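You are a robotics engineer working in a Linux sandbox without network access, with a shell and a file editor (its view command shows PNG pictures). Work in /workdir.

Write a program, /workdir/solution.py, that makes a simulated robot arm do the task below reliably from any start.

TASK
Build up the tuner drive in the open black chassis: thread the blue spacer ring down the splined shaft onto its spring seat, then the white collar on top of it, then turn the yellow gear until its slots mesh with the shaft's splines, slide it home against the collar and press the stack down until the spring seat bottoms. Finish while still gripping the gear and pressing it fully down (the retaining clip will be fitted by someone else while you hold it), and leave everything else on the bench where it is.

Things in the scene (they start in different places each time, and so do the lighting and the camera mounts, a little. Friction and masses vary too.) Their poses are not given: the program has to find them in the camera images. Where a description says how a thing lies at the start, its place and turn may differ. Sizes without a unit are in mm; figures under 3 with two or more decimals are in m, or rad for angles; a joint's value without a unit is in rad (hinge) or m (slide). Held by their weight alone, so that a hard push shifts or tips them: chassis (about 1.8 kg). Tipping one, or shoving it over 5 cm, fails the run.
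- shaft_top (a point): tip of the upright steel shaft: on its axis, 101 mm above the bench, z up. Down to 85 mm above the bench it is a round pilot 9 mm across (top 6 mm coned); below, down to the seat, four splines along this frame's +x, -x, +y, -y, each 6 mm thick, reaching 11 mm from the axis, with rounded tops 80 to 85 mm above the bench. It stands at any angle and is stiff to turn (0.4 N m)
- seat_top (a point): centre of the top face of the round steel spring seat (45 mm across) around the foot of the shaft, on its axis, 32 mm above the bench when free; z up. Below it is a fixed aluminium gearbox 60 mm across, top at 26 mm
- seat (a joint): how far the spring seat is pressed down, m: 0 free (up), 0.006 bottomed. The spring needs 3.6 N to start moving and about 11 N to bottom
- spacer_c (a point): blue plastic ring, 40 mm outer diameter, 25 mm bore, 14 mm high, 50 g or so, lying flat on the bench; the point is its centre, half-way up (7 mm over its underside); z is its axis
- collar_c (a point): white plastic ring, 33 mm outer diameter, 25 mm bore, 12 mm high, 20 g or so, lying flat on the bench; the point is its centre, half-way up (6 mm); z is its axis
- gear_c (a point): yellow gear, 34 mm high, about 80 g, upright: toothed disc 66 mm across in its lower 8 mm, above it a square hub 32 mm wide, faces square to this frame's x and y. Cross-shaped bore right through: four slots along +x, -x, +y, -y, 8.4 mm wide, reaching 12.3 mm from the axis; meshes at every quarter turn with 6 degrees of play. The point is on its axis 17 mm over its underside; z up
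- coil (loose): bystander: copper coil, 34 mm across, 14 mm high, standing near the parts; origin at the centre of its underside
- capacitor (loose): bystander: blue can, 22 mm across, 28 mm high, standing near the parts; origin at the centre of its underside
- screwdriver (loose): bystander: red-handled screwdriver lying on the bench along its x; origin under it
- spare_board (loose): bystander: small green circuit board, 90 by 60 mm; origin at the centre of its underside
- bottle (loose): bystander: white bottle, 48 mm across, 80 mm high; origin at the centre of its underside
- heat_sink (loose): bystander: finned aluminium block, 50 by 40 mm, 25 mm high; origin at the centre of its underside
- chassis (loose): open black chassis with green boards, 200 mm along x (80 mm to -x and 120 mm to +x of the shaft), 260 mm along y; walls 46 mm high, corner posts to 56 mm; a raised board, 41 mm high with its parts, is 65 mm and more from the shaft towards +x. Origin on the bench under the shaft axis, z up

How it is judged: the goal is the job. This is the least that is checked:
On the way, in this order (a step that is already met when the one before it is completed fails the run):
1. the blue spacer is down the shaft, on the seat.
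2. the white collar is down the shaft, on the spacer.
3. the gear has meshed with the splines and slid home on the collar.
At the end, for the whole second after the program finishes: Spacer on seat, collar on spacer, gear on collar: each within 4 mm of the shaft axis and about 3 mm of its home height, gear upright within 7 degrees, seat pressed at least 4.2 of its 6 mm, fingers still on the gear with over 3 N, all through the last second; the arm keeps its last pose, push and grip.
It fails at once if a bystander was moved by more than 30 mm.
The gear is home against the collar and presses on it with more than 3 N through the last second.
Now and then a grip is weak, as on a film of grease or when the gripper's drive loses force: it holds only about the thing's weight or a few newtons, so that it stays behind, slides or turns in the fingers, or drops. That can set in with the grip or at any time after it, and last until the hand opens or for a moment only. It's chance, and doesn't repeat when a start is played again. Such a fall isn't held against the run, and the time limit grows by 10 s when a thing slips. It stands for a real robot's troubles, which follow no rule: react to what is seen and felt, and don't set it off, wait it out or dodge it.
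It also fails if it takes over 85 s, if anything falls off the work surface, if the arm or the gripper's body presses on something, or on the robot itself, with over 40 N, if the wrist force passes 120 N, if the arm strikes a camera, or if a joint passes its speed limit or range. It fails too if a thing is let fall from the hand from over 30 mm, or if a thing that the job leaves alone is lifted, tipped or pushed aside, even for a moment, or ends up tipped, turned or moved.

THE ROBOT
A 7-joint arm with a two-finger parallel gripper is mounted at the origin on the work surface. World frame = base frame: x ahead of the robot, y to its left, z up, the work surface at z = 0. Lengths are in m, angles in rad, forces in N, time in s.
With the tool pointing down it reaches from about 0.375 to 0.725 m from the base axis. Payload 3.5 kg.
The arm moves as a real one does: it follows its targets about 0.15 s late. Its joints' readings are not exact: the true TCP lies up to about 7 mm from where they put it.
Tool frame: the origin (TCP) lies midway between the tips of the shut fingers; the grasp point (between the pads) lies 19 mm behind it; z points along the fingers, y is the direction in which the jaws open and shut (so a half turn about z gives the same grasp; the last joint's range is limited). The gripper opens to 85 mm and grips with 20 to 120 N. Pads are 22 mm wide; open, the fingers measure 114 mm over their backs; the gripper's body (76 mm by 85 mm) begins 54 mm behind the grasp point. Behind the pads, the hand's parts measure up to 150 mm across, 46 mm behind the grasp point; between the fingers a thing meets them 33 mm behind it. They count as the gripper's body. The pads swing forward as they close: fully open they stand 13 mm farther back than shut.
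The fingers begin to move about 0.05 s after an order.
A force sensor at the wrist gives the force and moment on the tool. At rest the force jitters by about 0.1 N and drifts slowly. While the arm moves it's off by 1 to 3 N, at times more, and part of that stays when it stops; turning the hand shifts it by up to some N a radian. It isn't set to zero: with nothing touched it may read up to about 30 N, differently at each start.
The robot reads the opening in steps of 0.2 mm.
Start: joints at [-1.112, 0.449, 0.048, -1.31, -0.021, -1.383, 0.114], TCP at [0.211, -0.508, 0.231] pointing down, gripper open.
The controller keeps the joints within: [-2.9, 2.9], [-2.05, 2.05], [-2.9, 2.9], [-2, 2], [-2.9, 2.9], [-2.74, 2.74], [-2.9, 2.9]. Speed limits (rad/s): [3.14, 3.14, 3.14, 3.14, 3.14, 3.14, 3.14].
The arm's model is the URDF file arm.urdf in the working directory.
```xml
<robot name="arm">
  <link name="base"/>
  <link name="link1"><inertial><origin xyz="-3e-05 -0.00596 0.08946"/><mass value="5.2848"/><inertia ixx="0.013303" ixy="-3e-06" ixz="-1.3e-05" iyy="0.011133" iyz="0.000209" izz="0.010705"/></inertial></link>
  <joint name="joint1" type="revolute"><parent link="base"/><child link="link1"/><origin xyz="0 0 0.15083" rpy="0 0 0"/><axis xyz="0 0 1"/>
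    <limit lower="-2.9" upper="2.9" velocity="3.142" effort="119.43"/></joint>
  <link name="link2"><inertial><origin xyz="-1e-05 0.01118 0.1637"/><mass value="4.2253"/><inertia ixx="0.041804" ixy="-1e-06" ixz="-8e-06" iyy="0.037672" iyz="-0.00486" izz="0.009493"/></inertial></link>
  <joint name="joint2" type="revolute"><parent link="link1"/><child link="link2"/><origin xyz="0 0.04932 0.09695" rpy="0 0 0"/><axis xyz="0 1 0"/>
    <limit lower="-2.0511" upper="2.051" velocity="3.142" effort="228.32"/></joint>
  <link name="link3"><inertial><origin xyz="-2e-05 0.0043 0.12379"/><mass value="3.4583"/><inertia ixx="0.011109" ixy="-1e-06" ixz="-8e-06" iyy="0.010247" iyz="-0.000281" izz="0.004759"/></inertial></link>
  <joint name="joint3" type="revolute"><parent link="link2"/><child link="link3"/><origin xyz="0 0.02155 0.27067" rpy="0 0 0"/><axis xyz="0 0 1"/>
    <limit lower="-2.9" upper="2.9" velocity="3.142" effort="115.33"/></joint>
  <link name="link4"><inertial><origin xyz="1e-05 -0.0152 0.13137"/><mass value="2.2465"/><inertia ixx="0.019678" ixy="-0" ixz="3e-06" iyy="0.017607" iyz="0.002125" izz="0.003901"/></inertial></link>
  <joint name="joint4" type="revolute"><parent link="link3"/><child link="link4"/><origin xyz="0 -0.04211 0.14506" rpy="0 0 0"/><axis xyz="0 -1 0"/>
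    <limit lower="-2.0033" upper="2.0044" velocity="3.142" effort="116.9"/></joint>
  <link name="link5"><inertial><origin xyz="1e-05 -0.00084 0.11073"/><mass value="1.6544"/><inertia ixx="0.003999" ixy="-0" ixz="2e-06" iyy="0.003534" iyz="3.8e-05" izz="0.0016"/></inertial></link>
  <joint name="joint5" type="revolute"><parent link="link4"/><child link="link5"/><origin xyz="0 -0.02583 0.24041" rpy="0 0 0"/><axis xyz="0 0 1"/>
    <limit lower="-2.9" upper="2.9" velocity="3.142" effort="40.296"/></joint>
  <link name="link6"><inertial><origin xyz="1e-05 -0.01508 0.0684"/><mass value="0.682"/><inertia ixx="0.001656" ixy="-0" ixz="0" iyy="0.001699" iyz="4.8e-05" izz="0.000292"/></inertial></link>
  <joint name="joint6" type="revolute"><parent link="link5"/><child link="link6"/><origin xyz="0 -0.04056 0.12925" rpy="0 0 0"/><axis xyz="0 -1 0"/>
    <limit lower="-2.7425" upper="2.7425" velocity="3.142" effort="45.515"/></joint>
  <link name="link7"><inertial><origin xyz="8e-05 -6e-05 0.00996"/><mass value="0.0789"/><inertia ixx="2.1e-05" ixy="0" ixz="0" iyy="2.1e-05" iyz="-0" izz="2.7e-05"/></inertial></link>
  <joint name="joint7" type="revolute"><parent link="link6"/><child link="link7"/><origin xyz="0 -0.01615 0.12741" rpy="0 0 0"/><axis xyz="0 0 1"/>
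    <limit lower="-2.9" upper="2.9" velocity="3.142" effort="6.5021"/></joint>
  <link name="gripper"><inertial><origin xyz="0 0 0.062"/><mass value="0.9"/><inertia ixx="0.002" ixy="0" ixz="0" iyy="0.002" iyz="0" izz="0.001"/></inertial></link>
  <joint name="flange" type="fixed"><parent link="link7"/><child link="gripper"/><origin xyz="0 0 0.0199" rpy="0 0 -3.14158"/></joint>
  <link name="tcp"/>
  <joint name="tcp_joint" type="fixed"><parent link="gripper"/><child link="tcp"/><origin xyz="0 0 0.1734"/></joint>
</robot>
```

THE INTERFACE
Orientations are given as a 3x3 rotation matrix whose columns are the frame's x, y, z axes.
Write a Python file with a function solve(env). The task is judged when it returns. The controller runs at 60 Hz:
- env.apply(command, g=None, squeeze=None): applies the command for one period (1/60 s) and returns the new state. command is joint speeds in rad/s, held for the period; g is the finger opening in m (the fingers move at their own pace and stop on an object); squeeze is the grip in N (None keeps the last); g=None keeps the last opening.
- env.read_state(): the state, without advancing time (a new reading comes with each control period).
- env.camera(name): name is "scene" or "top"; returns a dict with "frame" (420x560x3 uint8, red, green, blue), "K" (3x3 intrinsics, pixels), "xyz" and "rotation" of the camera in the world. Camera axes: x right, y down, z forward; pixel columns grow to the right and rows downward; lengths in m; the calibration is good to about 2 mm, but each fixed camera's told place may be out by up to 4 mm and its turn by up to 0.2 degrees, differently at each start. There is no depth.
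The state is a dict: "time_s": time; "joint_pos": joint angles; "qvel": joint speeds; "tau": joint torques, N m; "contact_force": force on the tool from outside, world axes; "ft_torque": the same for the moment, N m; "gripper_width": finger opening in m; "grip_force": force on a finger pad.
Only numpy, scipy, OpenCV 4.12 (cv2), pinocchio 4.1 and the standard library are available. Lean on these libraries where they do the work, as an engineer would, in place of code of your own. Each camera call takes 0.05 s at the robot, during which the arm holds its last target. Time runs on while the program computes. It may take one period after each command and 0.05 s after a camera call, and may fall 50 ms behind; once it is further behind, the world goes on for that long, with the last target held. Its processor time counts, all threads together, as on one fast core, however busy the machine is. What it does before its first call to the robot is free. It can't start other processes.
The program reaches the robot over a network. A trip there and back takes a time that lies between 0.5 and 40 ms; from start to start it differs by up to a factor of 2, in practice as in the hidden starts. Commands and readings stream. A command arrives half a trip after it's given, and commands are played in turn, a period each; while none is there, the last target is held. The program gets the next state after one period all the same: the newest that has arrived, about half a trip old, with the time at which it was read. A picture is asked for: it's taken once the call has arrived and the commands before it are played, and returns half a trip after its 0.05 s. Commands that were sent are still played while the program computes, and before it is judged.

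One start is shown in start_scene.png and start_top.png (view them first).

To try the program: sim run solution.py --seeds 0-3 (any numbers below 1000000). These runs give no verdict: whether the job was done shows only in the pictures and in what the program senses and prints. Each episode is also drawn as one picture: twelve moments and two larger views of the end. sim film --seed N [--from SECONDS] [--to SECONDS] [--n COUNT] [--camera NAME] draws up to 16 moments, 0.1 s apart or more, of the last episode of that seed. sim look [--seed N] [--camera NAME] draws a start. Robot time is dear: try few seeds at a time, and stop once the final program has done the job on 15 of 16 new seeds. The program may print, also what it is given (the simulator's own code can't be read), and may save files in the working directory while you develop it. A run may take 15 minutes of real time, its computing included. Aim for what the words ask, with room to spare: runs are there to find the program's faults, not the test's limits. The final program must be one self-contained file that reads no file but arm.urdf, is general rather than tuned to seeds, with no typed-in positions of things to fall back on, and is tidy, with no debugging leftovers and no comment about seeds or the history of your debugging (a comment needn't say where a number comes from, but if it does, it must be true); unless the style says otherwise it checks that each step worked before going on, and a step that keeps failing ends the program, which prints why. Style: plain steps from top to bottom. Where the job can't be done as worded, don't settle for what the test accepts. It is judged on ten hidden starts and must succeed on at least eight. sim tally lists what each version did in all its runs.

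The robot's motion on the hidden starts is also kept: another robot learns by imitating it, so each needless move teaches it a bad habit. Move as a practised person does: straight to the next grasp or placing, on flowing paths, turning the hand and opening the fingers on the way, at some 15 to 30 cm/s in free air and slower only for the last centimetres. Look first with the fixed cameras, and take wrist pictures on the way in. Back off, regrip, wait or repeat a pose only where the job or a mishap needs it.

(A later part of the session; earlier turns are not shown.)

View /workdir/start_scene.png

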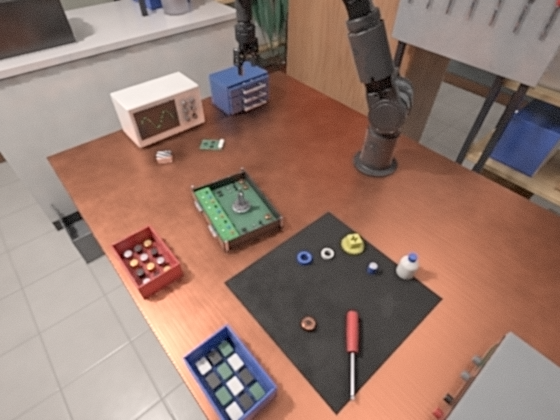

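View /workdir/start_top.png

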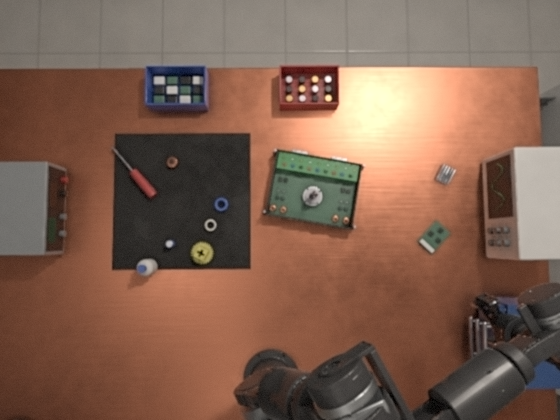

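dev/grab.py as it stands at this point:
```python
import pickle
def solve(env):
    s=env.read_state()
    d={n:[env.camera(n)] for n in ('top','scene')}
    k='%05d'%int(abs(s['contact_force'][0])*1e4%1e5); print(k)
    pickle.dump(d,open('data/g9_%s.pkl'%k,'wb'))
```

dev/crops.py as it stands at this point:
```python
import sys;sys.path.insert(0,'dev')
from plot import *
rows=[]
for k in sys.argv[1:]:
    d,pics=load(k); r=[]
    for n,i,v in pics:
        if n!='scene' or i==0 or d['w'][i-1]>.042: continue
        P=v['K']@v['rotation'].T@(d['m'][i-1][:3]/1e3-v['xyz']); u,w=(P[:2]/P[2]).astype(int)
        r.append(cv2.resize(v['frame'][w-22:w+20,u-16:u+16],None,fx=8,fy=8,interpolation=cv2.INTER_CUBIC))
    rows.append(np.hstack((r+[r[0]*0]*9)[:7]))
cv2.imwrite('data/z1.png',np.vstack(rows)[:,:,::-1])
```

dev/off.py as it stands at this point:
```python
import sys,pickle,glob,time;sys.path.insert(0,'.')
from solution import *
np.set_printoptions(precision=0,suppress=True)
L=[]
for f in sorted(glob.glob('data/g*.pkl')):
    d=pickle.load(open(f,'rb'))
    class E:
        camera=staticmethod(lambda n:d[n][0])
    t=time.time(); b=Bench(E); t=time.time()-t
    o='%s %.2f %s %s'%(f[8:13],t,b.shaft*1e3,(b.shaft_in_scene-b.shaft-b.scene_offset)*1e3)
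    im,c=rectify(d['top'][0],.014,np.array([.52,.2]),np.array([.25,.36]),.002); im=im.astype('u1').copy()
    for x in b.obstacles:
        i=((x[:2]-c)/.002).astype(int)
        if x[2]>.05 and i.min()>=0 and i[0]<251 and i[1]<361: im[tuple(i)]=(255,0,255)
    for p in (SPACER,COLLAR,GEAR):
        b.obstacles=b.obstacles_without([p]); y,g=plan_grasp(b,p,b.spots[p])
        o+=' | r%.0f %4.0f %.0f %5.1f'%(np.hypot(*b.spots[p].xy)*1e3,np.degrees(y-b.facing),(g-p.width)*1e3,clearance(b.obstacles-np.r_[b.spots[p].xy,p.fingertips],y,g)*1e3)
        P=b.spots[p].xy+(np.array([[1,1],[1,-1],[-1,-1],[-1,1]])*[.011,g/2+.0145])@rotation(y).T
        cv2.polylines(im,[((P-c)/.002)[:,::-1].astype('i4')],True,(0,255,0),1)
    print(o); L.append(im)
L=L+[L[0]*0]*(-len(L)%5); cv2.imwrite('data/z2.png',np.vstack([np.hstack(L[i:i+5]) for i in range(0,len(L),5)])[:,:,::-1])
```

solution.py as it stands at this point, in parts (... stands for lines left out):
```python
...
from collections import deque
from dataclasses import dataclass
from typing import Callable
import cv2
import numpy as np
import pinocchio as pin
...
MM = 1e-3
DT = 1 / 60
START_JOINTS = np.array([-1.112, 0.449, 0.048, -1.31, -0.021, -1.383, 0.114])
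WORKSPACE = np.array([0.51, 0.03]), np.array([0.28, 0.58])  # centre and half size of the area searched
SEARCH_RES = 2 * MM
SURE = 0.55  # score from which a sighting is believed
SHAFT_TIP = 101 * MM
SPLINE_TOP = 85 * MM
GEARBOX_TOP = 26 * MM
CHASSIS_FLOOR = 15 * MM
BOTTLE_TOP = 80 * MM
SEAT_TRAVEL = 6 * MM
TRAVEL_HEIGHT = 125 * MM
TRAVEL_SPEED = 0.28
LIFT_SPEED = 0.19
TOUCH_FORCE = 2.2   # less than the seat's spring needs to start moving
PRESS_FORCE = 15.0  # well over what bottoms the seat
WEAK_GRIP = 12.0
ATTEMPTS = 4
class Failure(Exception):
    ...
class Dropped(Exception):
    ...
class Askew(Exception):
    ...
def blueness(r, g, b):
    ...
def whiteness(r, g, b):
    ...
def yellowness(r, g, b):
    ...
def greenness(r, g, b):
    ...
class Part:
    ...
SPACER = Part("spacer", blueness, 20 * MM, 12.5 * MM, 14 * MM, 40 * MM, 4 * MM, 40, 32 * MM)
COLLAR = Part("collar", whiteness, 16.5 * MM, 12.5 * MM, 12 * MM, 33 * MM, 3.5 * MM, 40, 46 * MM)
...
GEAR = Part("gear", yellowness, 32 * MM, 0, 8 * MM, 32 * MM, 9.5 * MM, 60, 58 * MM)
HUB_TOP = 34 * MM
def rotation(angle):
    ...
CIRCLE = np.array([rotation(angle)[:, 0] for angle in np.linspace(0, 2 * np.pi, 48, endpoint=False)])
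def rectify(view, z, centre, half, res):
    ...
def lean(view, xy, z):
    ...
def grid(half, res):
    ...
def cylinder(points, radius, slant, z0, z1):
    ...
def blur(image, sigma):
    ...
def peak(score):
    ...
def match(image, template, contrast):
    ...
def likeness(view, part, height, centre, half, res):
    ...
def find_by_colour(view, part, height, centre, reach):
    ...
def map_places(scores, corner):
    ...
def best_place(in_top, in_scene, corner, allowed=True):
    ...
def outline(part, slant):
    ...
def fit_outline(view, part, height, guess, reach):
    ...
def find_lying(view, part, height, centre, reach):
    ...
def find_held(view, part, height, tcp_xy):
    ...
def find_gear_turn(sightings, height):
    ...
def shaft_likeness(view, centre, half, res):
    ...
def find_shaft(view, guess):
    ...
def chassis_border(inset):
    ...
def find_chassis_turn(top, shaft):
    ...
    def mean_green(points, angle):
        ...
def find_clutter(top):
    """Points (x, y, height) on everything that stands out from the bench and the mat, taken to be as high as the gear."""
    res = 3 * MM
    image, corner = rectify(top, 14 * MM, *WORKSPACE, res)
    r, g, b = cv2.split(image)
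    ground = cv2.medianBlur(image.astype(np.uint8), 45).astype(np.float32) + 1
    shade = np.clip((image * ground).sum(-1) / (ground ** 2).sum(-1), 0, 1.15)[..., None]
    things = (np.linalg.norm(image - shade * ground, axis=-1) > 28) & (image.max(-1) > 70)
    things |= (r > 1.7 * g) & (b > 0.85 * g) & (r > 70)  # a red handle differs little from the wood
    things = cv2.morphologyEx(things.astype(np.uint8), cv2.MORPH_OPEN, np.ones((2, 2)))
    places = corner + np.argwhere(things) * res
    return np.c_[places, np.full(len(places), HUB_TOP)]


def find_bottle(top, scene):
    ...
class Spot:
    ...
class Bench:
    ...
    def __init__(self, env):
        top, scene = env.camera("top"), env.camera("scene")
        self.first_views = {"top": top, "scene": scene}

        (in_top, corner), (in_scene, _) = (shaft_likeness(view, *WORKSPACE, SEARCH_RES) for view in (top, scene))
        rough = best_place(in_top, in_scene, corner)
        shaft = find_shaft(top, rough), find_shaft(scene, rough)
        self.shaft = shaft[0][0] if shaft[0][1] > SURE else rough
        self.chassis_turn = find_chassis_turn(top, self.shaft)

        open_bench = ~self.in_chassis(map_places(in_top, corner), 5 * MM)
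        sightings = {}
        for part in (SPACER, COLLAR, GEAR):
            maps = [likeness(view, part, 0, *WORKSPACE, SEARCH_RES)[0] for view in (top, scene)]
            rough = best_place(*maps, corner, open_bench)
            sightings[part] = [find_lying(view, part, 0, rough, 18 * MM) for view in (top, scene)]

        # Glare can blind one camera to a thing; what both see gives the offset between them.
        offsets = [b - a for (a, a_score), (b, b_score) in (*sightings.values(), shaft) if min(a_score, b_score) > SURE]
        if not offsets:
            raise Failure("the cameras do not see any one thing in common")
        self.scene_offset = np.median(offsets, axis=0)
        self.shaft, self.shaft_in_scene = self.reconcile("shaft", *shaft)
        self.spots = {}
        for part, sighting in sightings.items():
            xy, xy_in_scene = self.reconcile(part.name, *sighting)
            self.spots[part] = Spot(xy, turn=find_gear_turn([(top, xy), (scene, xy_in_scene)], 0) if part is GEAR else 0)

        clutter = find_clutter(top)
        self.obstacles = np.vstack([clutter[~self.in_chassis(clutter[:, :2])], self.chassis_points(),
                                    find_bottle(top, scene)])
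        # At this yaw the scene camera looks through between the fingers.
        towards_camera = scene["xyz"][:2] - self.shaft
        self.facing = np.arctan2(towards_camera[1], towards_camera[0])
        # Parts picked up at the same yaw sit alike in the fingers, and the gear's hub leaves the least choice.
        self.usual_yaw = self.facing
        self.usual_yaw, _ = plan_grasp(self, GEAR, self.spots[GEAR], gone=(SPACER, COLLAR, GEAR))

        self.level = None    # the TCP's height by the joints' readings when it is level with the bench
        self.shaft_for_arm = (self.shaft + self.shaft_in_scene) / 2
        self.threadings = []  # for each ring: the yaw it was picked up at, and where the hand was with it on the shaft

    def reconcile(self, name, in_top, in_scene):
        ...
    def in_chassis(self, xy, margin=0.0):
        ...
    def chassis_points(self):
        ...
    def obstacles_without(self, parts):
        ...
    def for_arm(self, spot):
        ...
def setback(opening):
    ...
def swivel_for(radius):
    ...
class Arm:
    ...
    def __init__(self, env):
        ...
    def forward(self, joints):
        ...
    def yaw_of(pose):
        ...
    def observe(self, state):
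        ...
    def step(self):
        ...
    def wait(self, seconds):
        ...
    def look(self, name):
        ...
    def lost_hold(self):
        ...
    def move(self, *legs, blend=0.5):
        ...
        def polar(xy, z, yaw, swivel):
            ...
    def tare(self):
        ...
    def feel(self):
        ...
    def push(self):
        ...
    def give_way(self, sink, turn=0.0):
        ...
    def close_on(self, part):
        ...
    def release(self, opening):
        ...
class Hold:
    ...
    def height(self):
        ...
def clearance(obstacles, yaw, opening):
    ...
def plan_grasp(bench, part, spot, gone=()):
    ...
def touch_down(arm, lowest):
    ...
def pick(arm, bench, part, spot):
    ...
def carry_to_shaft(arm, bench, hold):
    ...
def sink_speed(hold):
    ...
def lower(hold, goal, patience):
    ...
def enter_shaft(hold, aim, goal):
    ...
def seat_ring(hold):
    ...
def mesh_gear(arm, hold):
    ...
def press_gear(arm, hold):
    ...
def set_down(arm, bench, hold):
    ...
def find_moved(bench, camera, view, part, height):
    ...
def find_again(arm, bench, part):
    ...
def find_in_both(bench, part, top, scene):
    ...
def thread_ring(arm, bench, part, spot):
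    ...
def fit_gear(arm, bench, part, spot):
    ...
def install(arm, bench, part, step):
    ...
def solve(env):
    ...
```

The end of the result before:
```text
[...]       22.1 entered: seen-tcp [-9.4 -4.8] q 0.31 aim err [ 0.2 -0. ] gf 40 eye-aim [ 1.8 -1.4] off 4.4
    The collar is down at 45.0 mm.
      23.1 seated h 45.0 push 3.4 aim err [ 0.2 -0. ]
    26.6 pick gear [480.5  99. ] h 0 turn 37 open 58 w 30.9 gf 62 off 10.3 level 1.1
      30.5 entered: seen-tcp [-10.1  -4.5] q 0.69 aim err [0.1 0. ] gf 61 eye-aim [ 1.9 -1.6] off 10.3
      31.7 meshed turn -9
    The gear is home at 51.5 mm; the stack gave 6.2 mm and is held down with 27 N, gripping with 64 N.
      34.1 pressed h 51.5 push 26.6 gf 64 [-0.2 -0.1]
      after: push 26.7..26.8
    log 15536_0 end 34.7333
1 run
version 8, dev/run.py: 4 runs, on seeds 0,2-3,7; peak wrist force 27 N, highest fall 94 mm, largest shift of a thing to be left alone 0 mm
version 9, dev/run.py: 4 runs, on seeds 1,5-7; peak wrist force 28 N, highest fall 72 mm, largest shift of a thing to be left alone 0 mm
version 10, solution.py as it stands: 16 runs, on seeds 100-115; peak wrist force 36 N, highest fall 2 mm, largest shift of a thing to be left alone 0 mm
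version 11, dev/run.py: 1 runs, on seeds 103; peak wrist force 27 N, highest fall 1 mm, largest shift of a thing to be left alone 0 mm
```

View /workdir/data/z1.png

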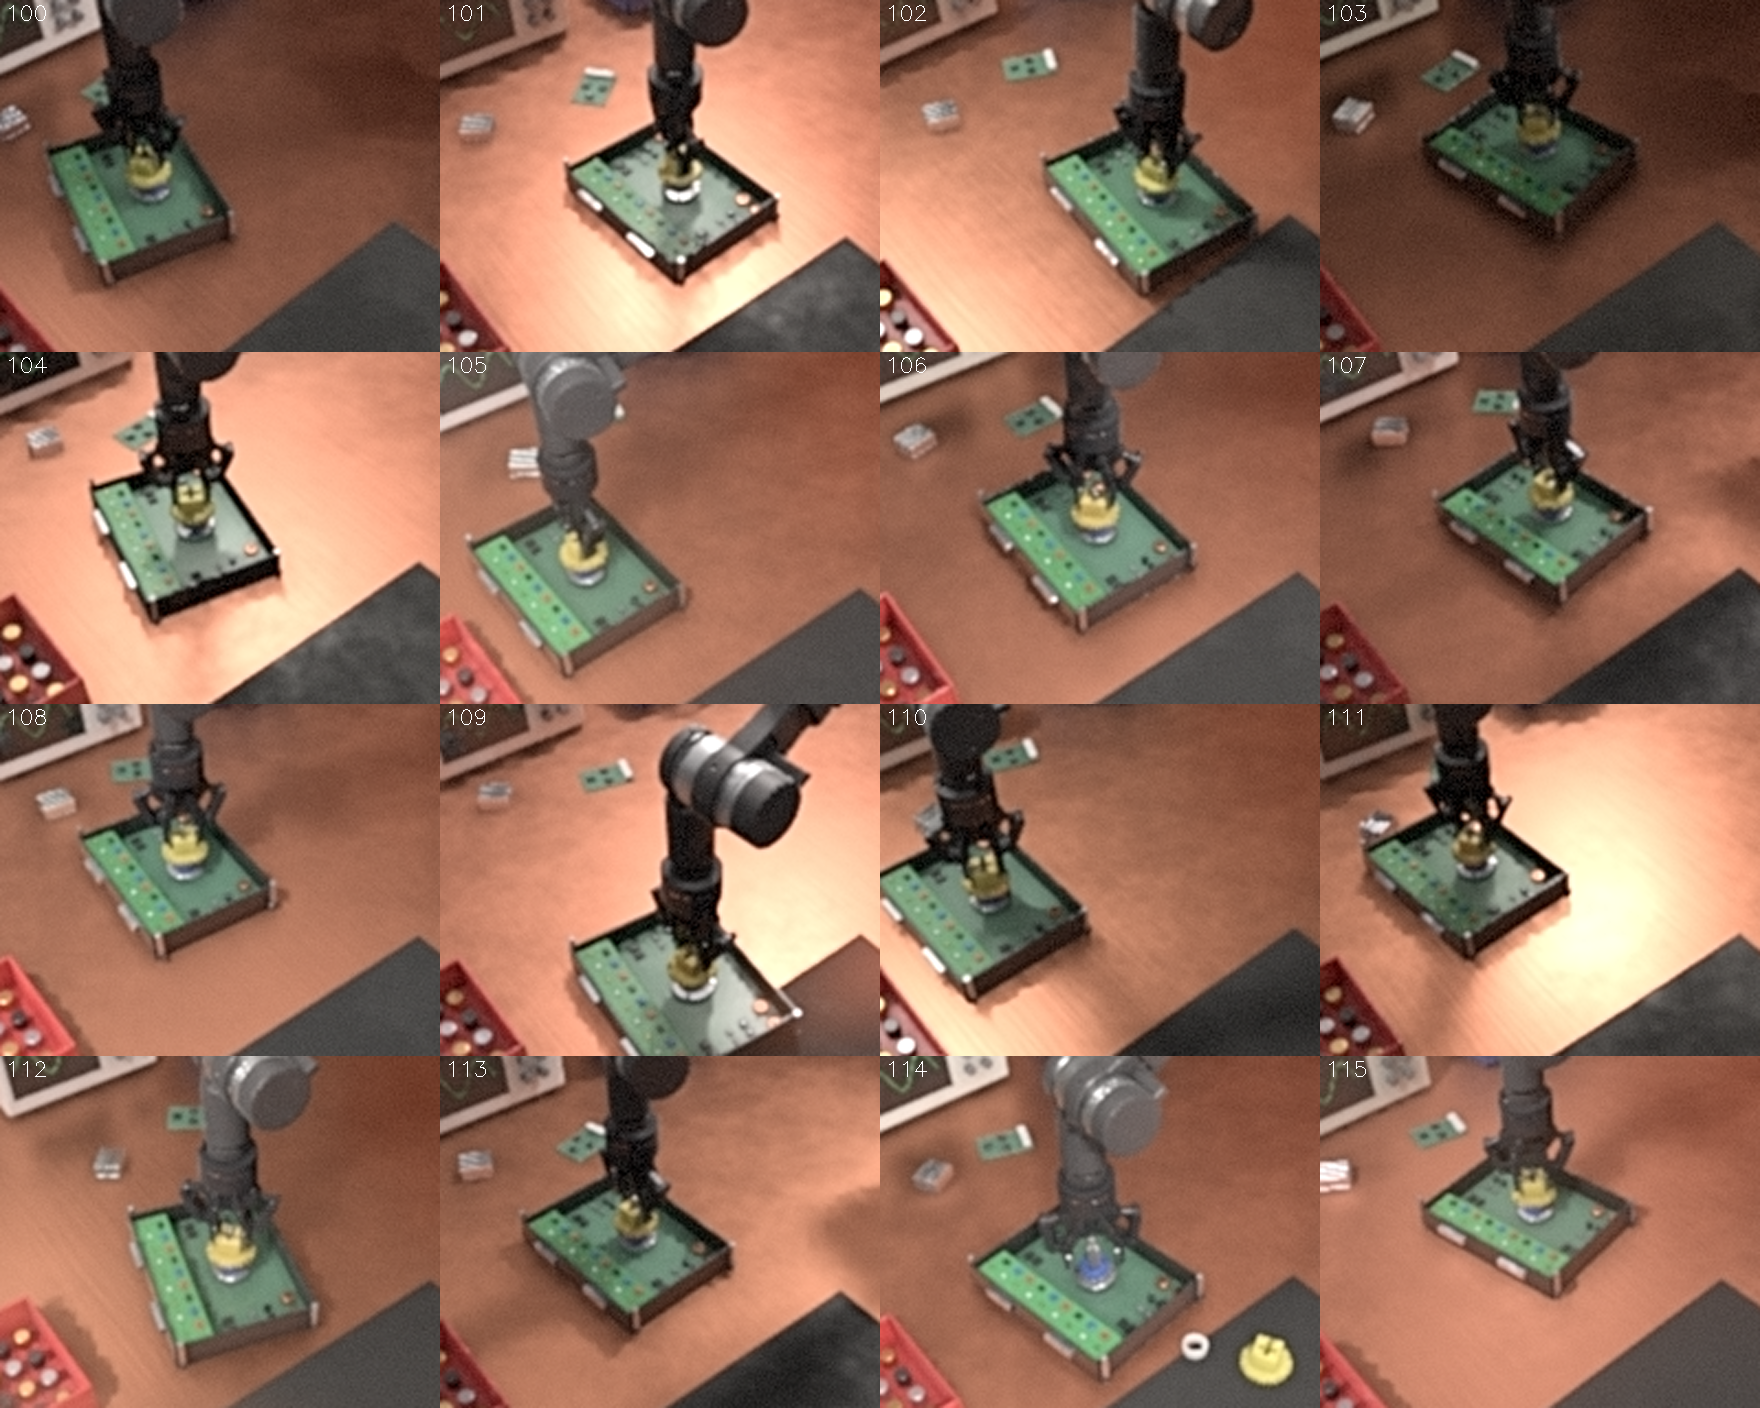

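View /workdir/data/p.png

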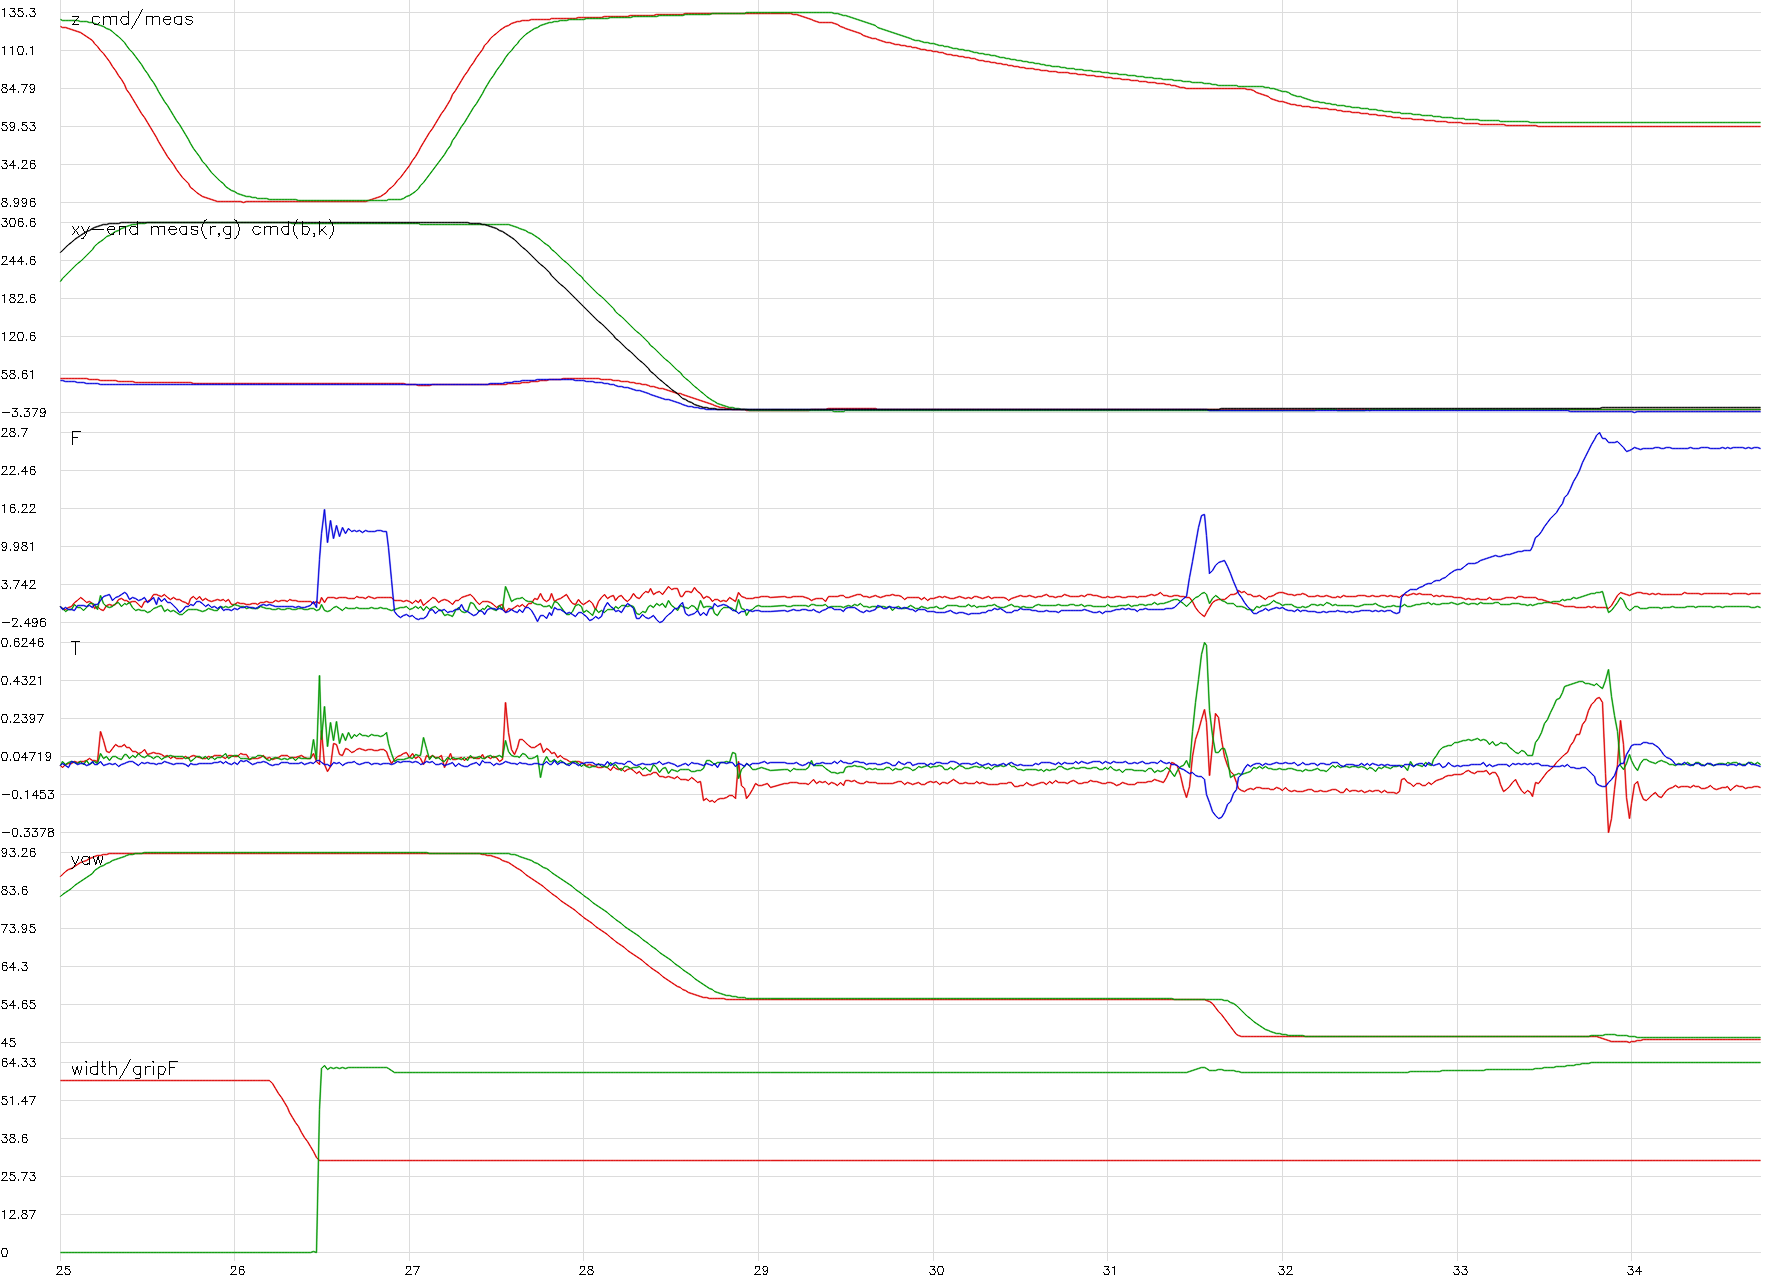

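```bash
cd /workdir; sim run dev/grab.py --seeds 114 | grep -E '^    [0-9]' > data/k; cp solution.py dev/v10.py; cat > dev/cl.py <<'E'
import sys,pickle;sys.path.insert(0,'.')
from solution import *
d=pickle.load(open('data/g9_%s.pkl'%open('data/k').read().strip(),'rb'))
class E: camera=staticmethod(lambda n:d[n][0])
b=Bench(E); im,c=rectify(d['top'][0],.014,np.array([.52,.15]),np.array([.25,.38]),.0006); im=im.astype('u1').copy()
for x in b.obstacles: cv2.circle(im,tuple(((x[:2]-c)/.0006).astype(int)[::-1]),1,(255,0,255),-1)
cv2.imwrite('data/z1.png',im[:,:,::-1])
E
python dev/cl.py
```

View /workdir/data/z1.png

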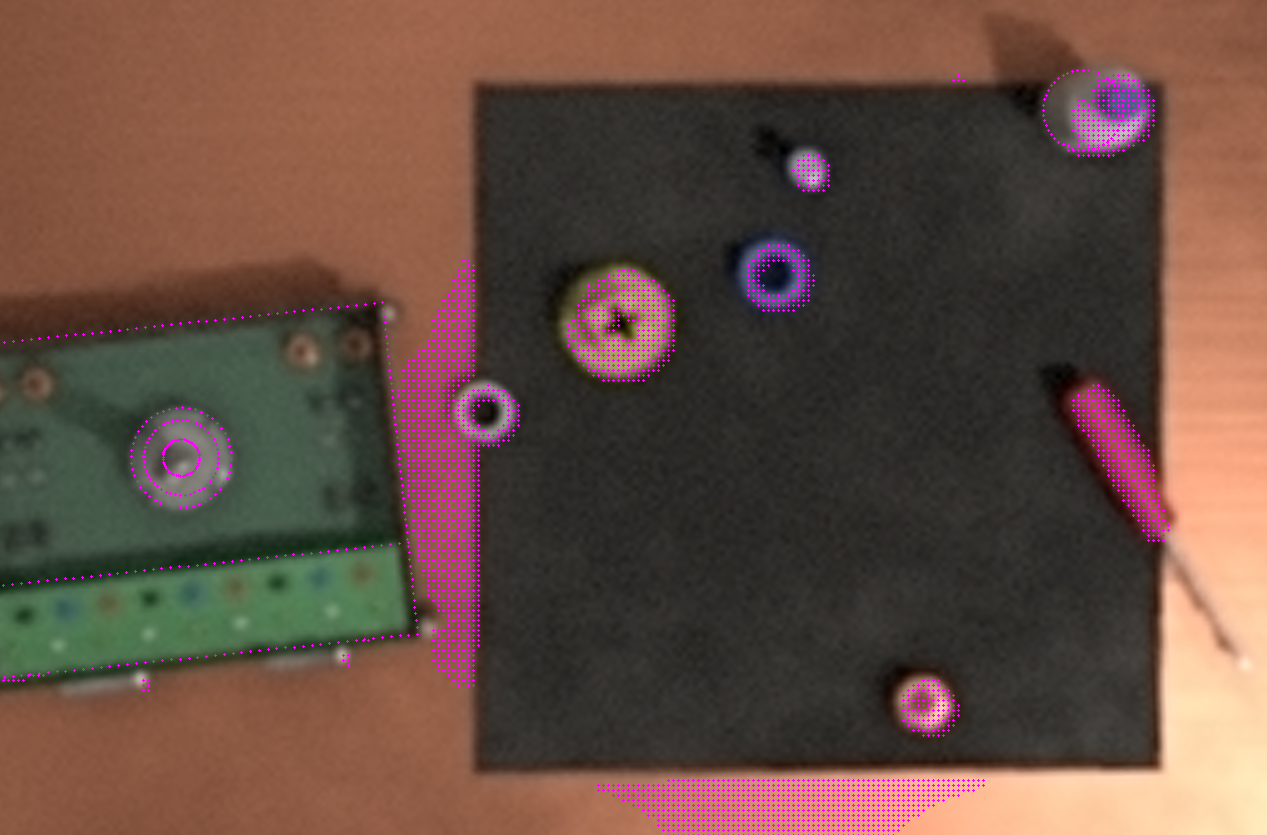

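```bash
cd /workdir; python dev/off.py > data/before.txt; python - <<'E'
s=open('solution.py').read()
a="    things |= (r > 1.7 * g)"
s=s.replace(a,'''    # A narrow strip of bench stands out too; unlike the copper coil, it joins a wide area of its colour.
    brown = ((r > 1.25 * g) & (g > 1.1 * b)).astype(np.uint8)
    _, labels, stats, _ = cv2.connectedComponentsWithStats(cv2.morphologyEx(brown, cv2.MORPH_OPEN, np.ones((2, 2))))
    things &= (labels == 0) | (stats[labels, cv2.CC_STAT_AREA] * res ** 2 < (60 * MM) ** 2)
'''+a)
open('solution.py','w').write(s)
E
python dev/off.py > data/after.txt; diff <(cut -d'|' -f2- data/before.txt) <(cut -d'|' -f2- data/after.txt); tail -n 40 data/after.txt | wc -l
python - <<'E'
import sys,pickle,glob;sys.path.insert(0,'.')
from solution import *
L=[]
for f in sorted(glob.glob('data/g*.pkl')):
    d=pickle.load(open(f,'rb'))
    class E: camera=staticmethod(lambda n:d[n][0])
    b=Bench(E); im,c=rectify(d['top'][0],.014,np.array([.52,.2]),np.array([.25,.36]),.002); im=im.astype('u1').copy()
    for x in b.obstacles: cv2.circle(im,tuple(((x[:2]-c)/.002).astype(int)[::-1]),0,(0,255,255),-1)
    L.append(im)
L=L+[L[0]*0]*(-len(L)%5); cv2.imwrite('data/z2.png',np.vstack([np.hstack(L[i:i+5]) for i in range(0,len(L),5)])[:,:,::-1])
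E
```

View /workdir/data/z2.png

```text
3c3
<  r553  -63 26  16.2 | r556    2 26  53.0 | r470    2 26  50.4
---
>  r553    2 26  75.9 | r556    2 26  53.0 | r470    2 26  50.4
6c6
<  r704   -2 26  21.4 | r560   -2 26  50.3 | r625   -2 26  33.8
---
>  r704   -2 26  21.4 | r560   -2 26  67.2 | r625   -2 26  33.8
10a11,34
>  r493  -43 26  15.3 | r521   22 26  17.4 | r484  -28 26  74.4
>  r669  -44 26  16.2 | r433  -39 26  16.8 | r602  -39 26 106.2
>  r643  -26 26  42.1 | r558  -26 26  32.7 | r630  -26 26  73.3
>  r584   21 26  38.9 | r438   21 26  30.9 | r525   21 26  87.6
>  r507   18 26  59.2 | r609   18 26 116.1 | r588   18 26  29.0
>  r650  -15 26  16.9 | r458  -25 26  38.0 | r603  -25 26  71.0
>  r702    2 26  73.2 | r622    2 26  28.7 | r508    2 26  86.4
>  r641   -6 26  19.2 | r480   -1 26  17.4 | r569   -6 26  55.8
>  r595  -38 26  72.8 | r478  -38 26  16.8 | r707  -38 26  47.0
>  r607   -8 26  61.6 | r470  -48 26  19.0 | r655   -8 26  55.3
>  r589   25 26  30.5 | r549   25 26  33.7 | r668   25 26  87.9
>  r448   -0 26  56.7 | r668   -0 26  77.1 | r687   -0 26  41.5
>  r571  -15 26  38.6 | r528  -15 26  54.1 | r664  -15 26  42.9
>  r652   13 26  31.4 | r712   13 26  96.4 | r486   13 26  45.2
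>  r651    2 26  19.5 | r649  -13 26  92.9 | r470  -13 26  14.7
>  r493  -91 26  20.9 | r556  -66 26 108.9 | r589  -66 26  19.1
>  r590   -5 26  62.7 | r485   -5 26  90.7 | r458   -5 26  44.0
>  r682   29 26  36.7 | r527   29 26 102.5 | r560   29 26 111.7
>  r498    1 26 131.4 | r544    1 26 105.1 | r528    1 26  10.4
>  r611  -16 26  40.5 | r708  -16 26  41.4 | r516  -16 26  30.3
>  r479   10 26  17.0 | r724   40 26  17.3 | r498   25 26  79.5
>  r538   10 26  33.2 | r473    5 26  16.0 | r557   10 26  78.6
>  r651    4 26  46.5 | r503    4 26  19.5 | r524    4 26 142.3
>  r498  -21 26  32.4 | r684  -51 26  16.8 | r658  -21 26 129.6
34
Traceback (most recent call last):
  File "/workdir/dev/off.py", line 16, in <module>
    b.obstacles=b.obstacles_without([p]); y,g=plan_grasp(b,p,b.spots[p])
                                              ~~~~~~~~~~^^^^^^^^^^^^^^^^
  File "/workdir/solution.py", line 585, in plan_grasp
    raise Failure(f"there is no room for the fingers around the {part.name}")
solution.Failure: there is no room for the fingers around the collar
```

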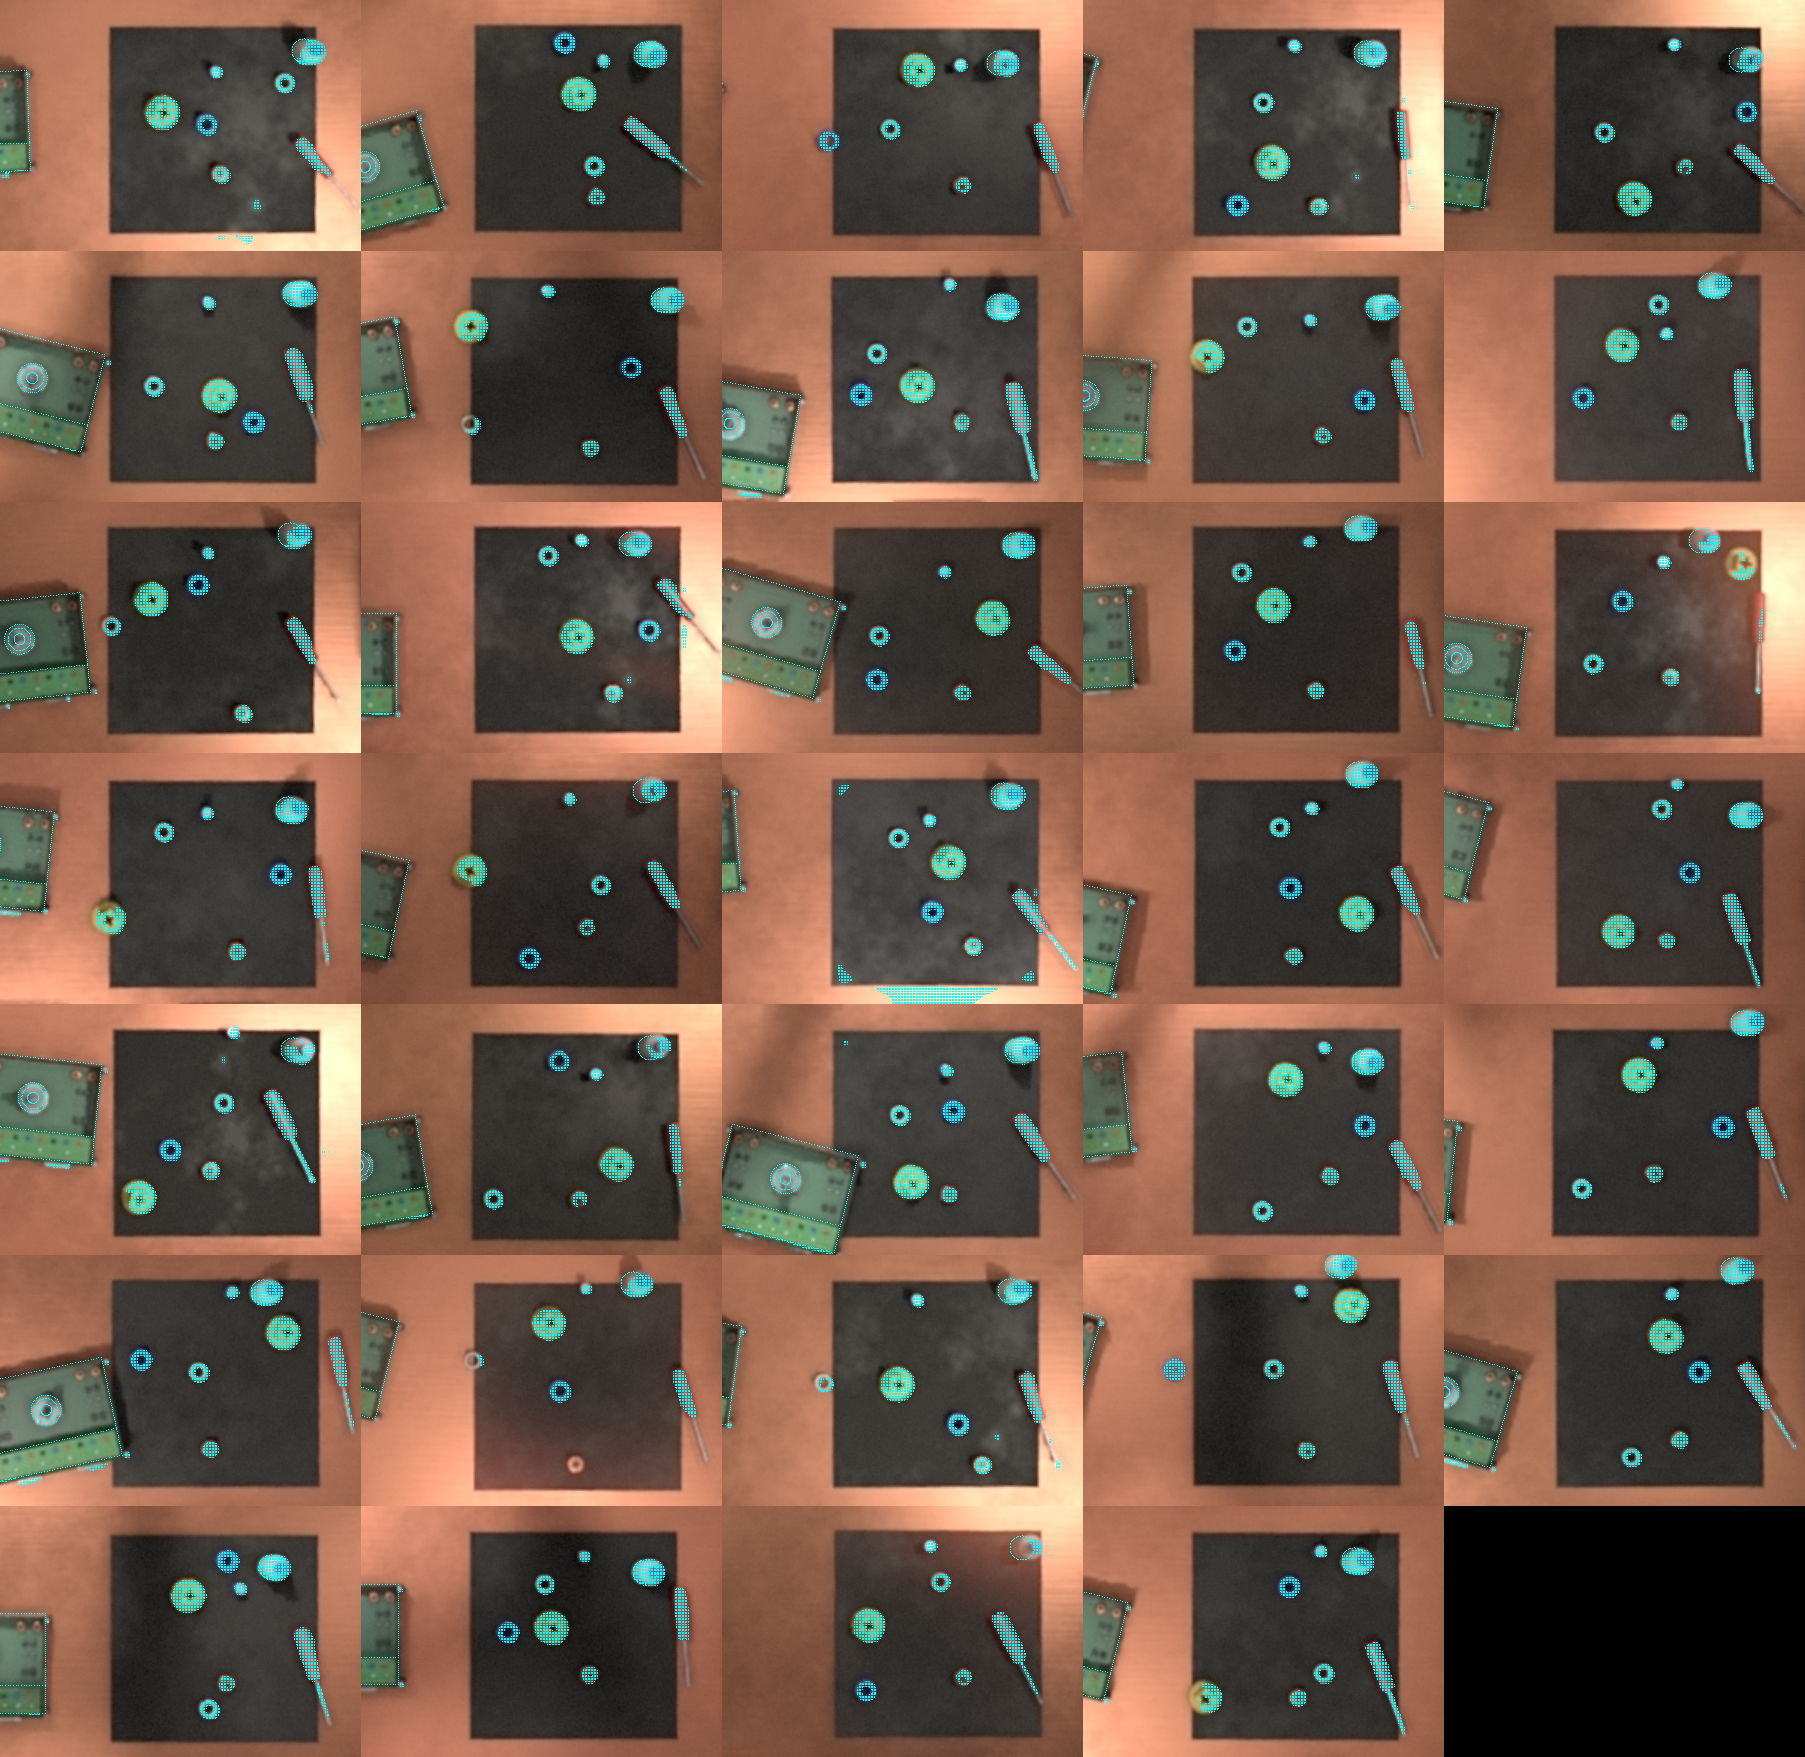

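```bash
cd /workdir; python - <<'E'
s=open('solution.py').read()
i=s.index("    # A narrow strip of bench"); j=s.index("    things |= (r > 1.7")
s=s[:i]+'''    # A narrow strip of bench beside the mat stands out too; it is brown like the copper coil, but longer.
    brown = (things & (r > 1.15 * g) & (g > 1.1 * b)).astype(np.uint8)
    _, labels, stats, _ = cv2.connectedComponentsWithStats(brown)
    length = stats[:, [cv2.CC_STAT_WIDTH, cv2.CC_STAT_HEIGHT]].max(axis=1) * res
    things &= (labels == 0) | (length[labels] < 50 * MM)
'''+s[j:]
a='''        self.obstacles = np.vstack([clutter[~self.in_chassis(clutter[:, :2])], self.chassis_points(),
                                    find_bottle(top, scene)])
'''
assert a in s
s=s.replace(a,'''        parts = [np.c_[spot.xy + part.radius * CIRCLE, np.full(len(CIRCLE), HUB_TOP)] for part, spot in self.spots.items()]
        self.obstacles = np.vstack([clutter[~self.in_chassis(clutter[:, :2])], *parts, self.chassis_points(),
                                    find_bottle(top, scene)])
''')
open('solution.py','w').write(s)
E
python dev/off.py > data/after2.txt; diff <(cut -d'|' -f2- data/after.txt) <(cut -d'|' -f2- data/after2.txt) | grep '>'; wc -l data/after2.txt
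python - <<'E'
import sys,pickle,glob;sys.path.insert(0,'.')
from solution import *
L=[]
for f in sorted(glob.glob('data/g*.pkl')):
    d=pickle.load(open(f,'rb'))
    class E: camera=staticmethod(lambda n:d[n][0])
    b=Bench(E); im,c=rectify(d['top'][0],.014,np.array([.52,.2]),np.array([.25,.36]),.002); im=im.astype('u1').copy()
    for x in b.obstacles: cv2.circle(im,tuple(((x[:2]-c)/.002).astype(int)[::-1]),0,(0,255,255),-1)
    L.append(im)
L=L+[L[0]*0]*(-len(L)%5); cv2.imwrite('data/z2.png',np.vstack([np.hstack(L[i:i+5]) for i in range(0,len(L),5)])[:,:,::-1])
E
```

View /workdir/data/z2.png

```text
>  r553  -63 26  16.2 | r556    2 26  53.0 | r470    2 26  50.4
>  r696  -12 26  27.7 | r514  -12 26  57.1 | r633  -12 26 102.6
>  r568  -10 26  17.2 | r497  -10 26  58.7 | r586  -10 26  90.3
>  r574    2 26  49.7 | r463   -3 26  17.2 | r497    2 26  52.1
>  r507   18 26  59.2 | r609   18 26 116.1 | r588   18 26  15.3
>  r590   -5 26  68.3 | r485   -5 26  91.7 | r458   -5 26  44.0
>  r682   29 26  36.7 | r527   29 26 101.9 | r560   29 26 111.7
>  r538   10 26  33.2 | r473    0 26  17.2 | r557   10 26  78.6
34 data/after2.txt
```

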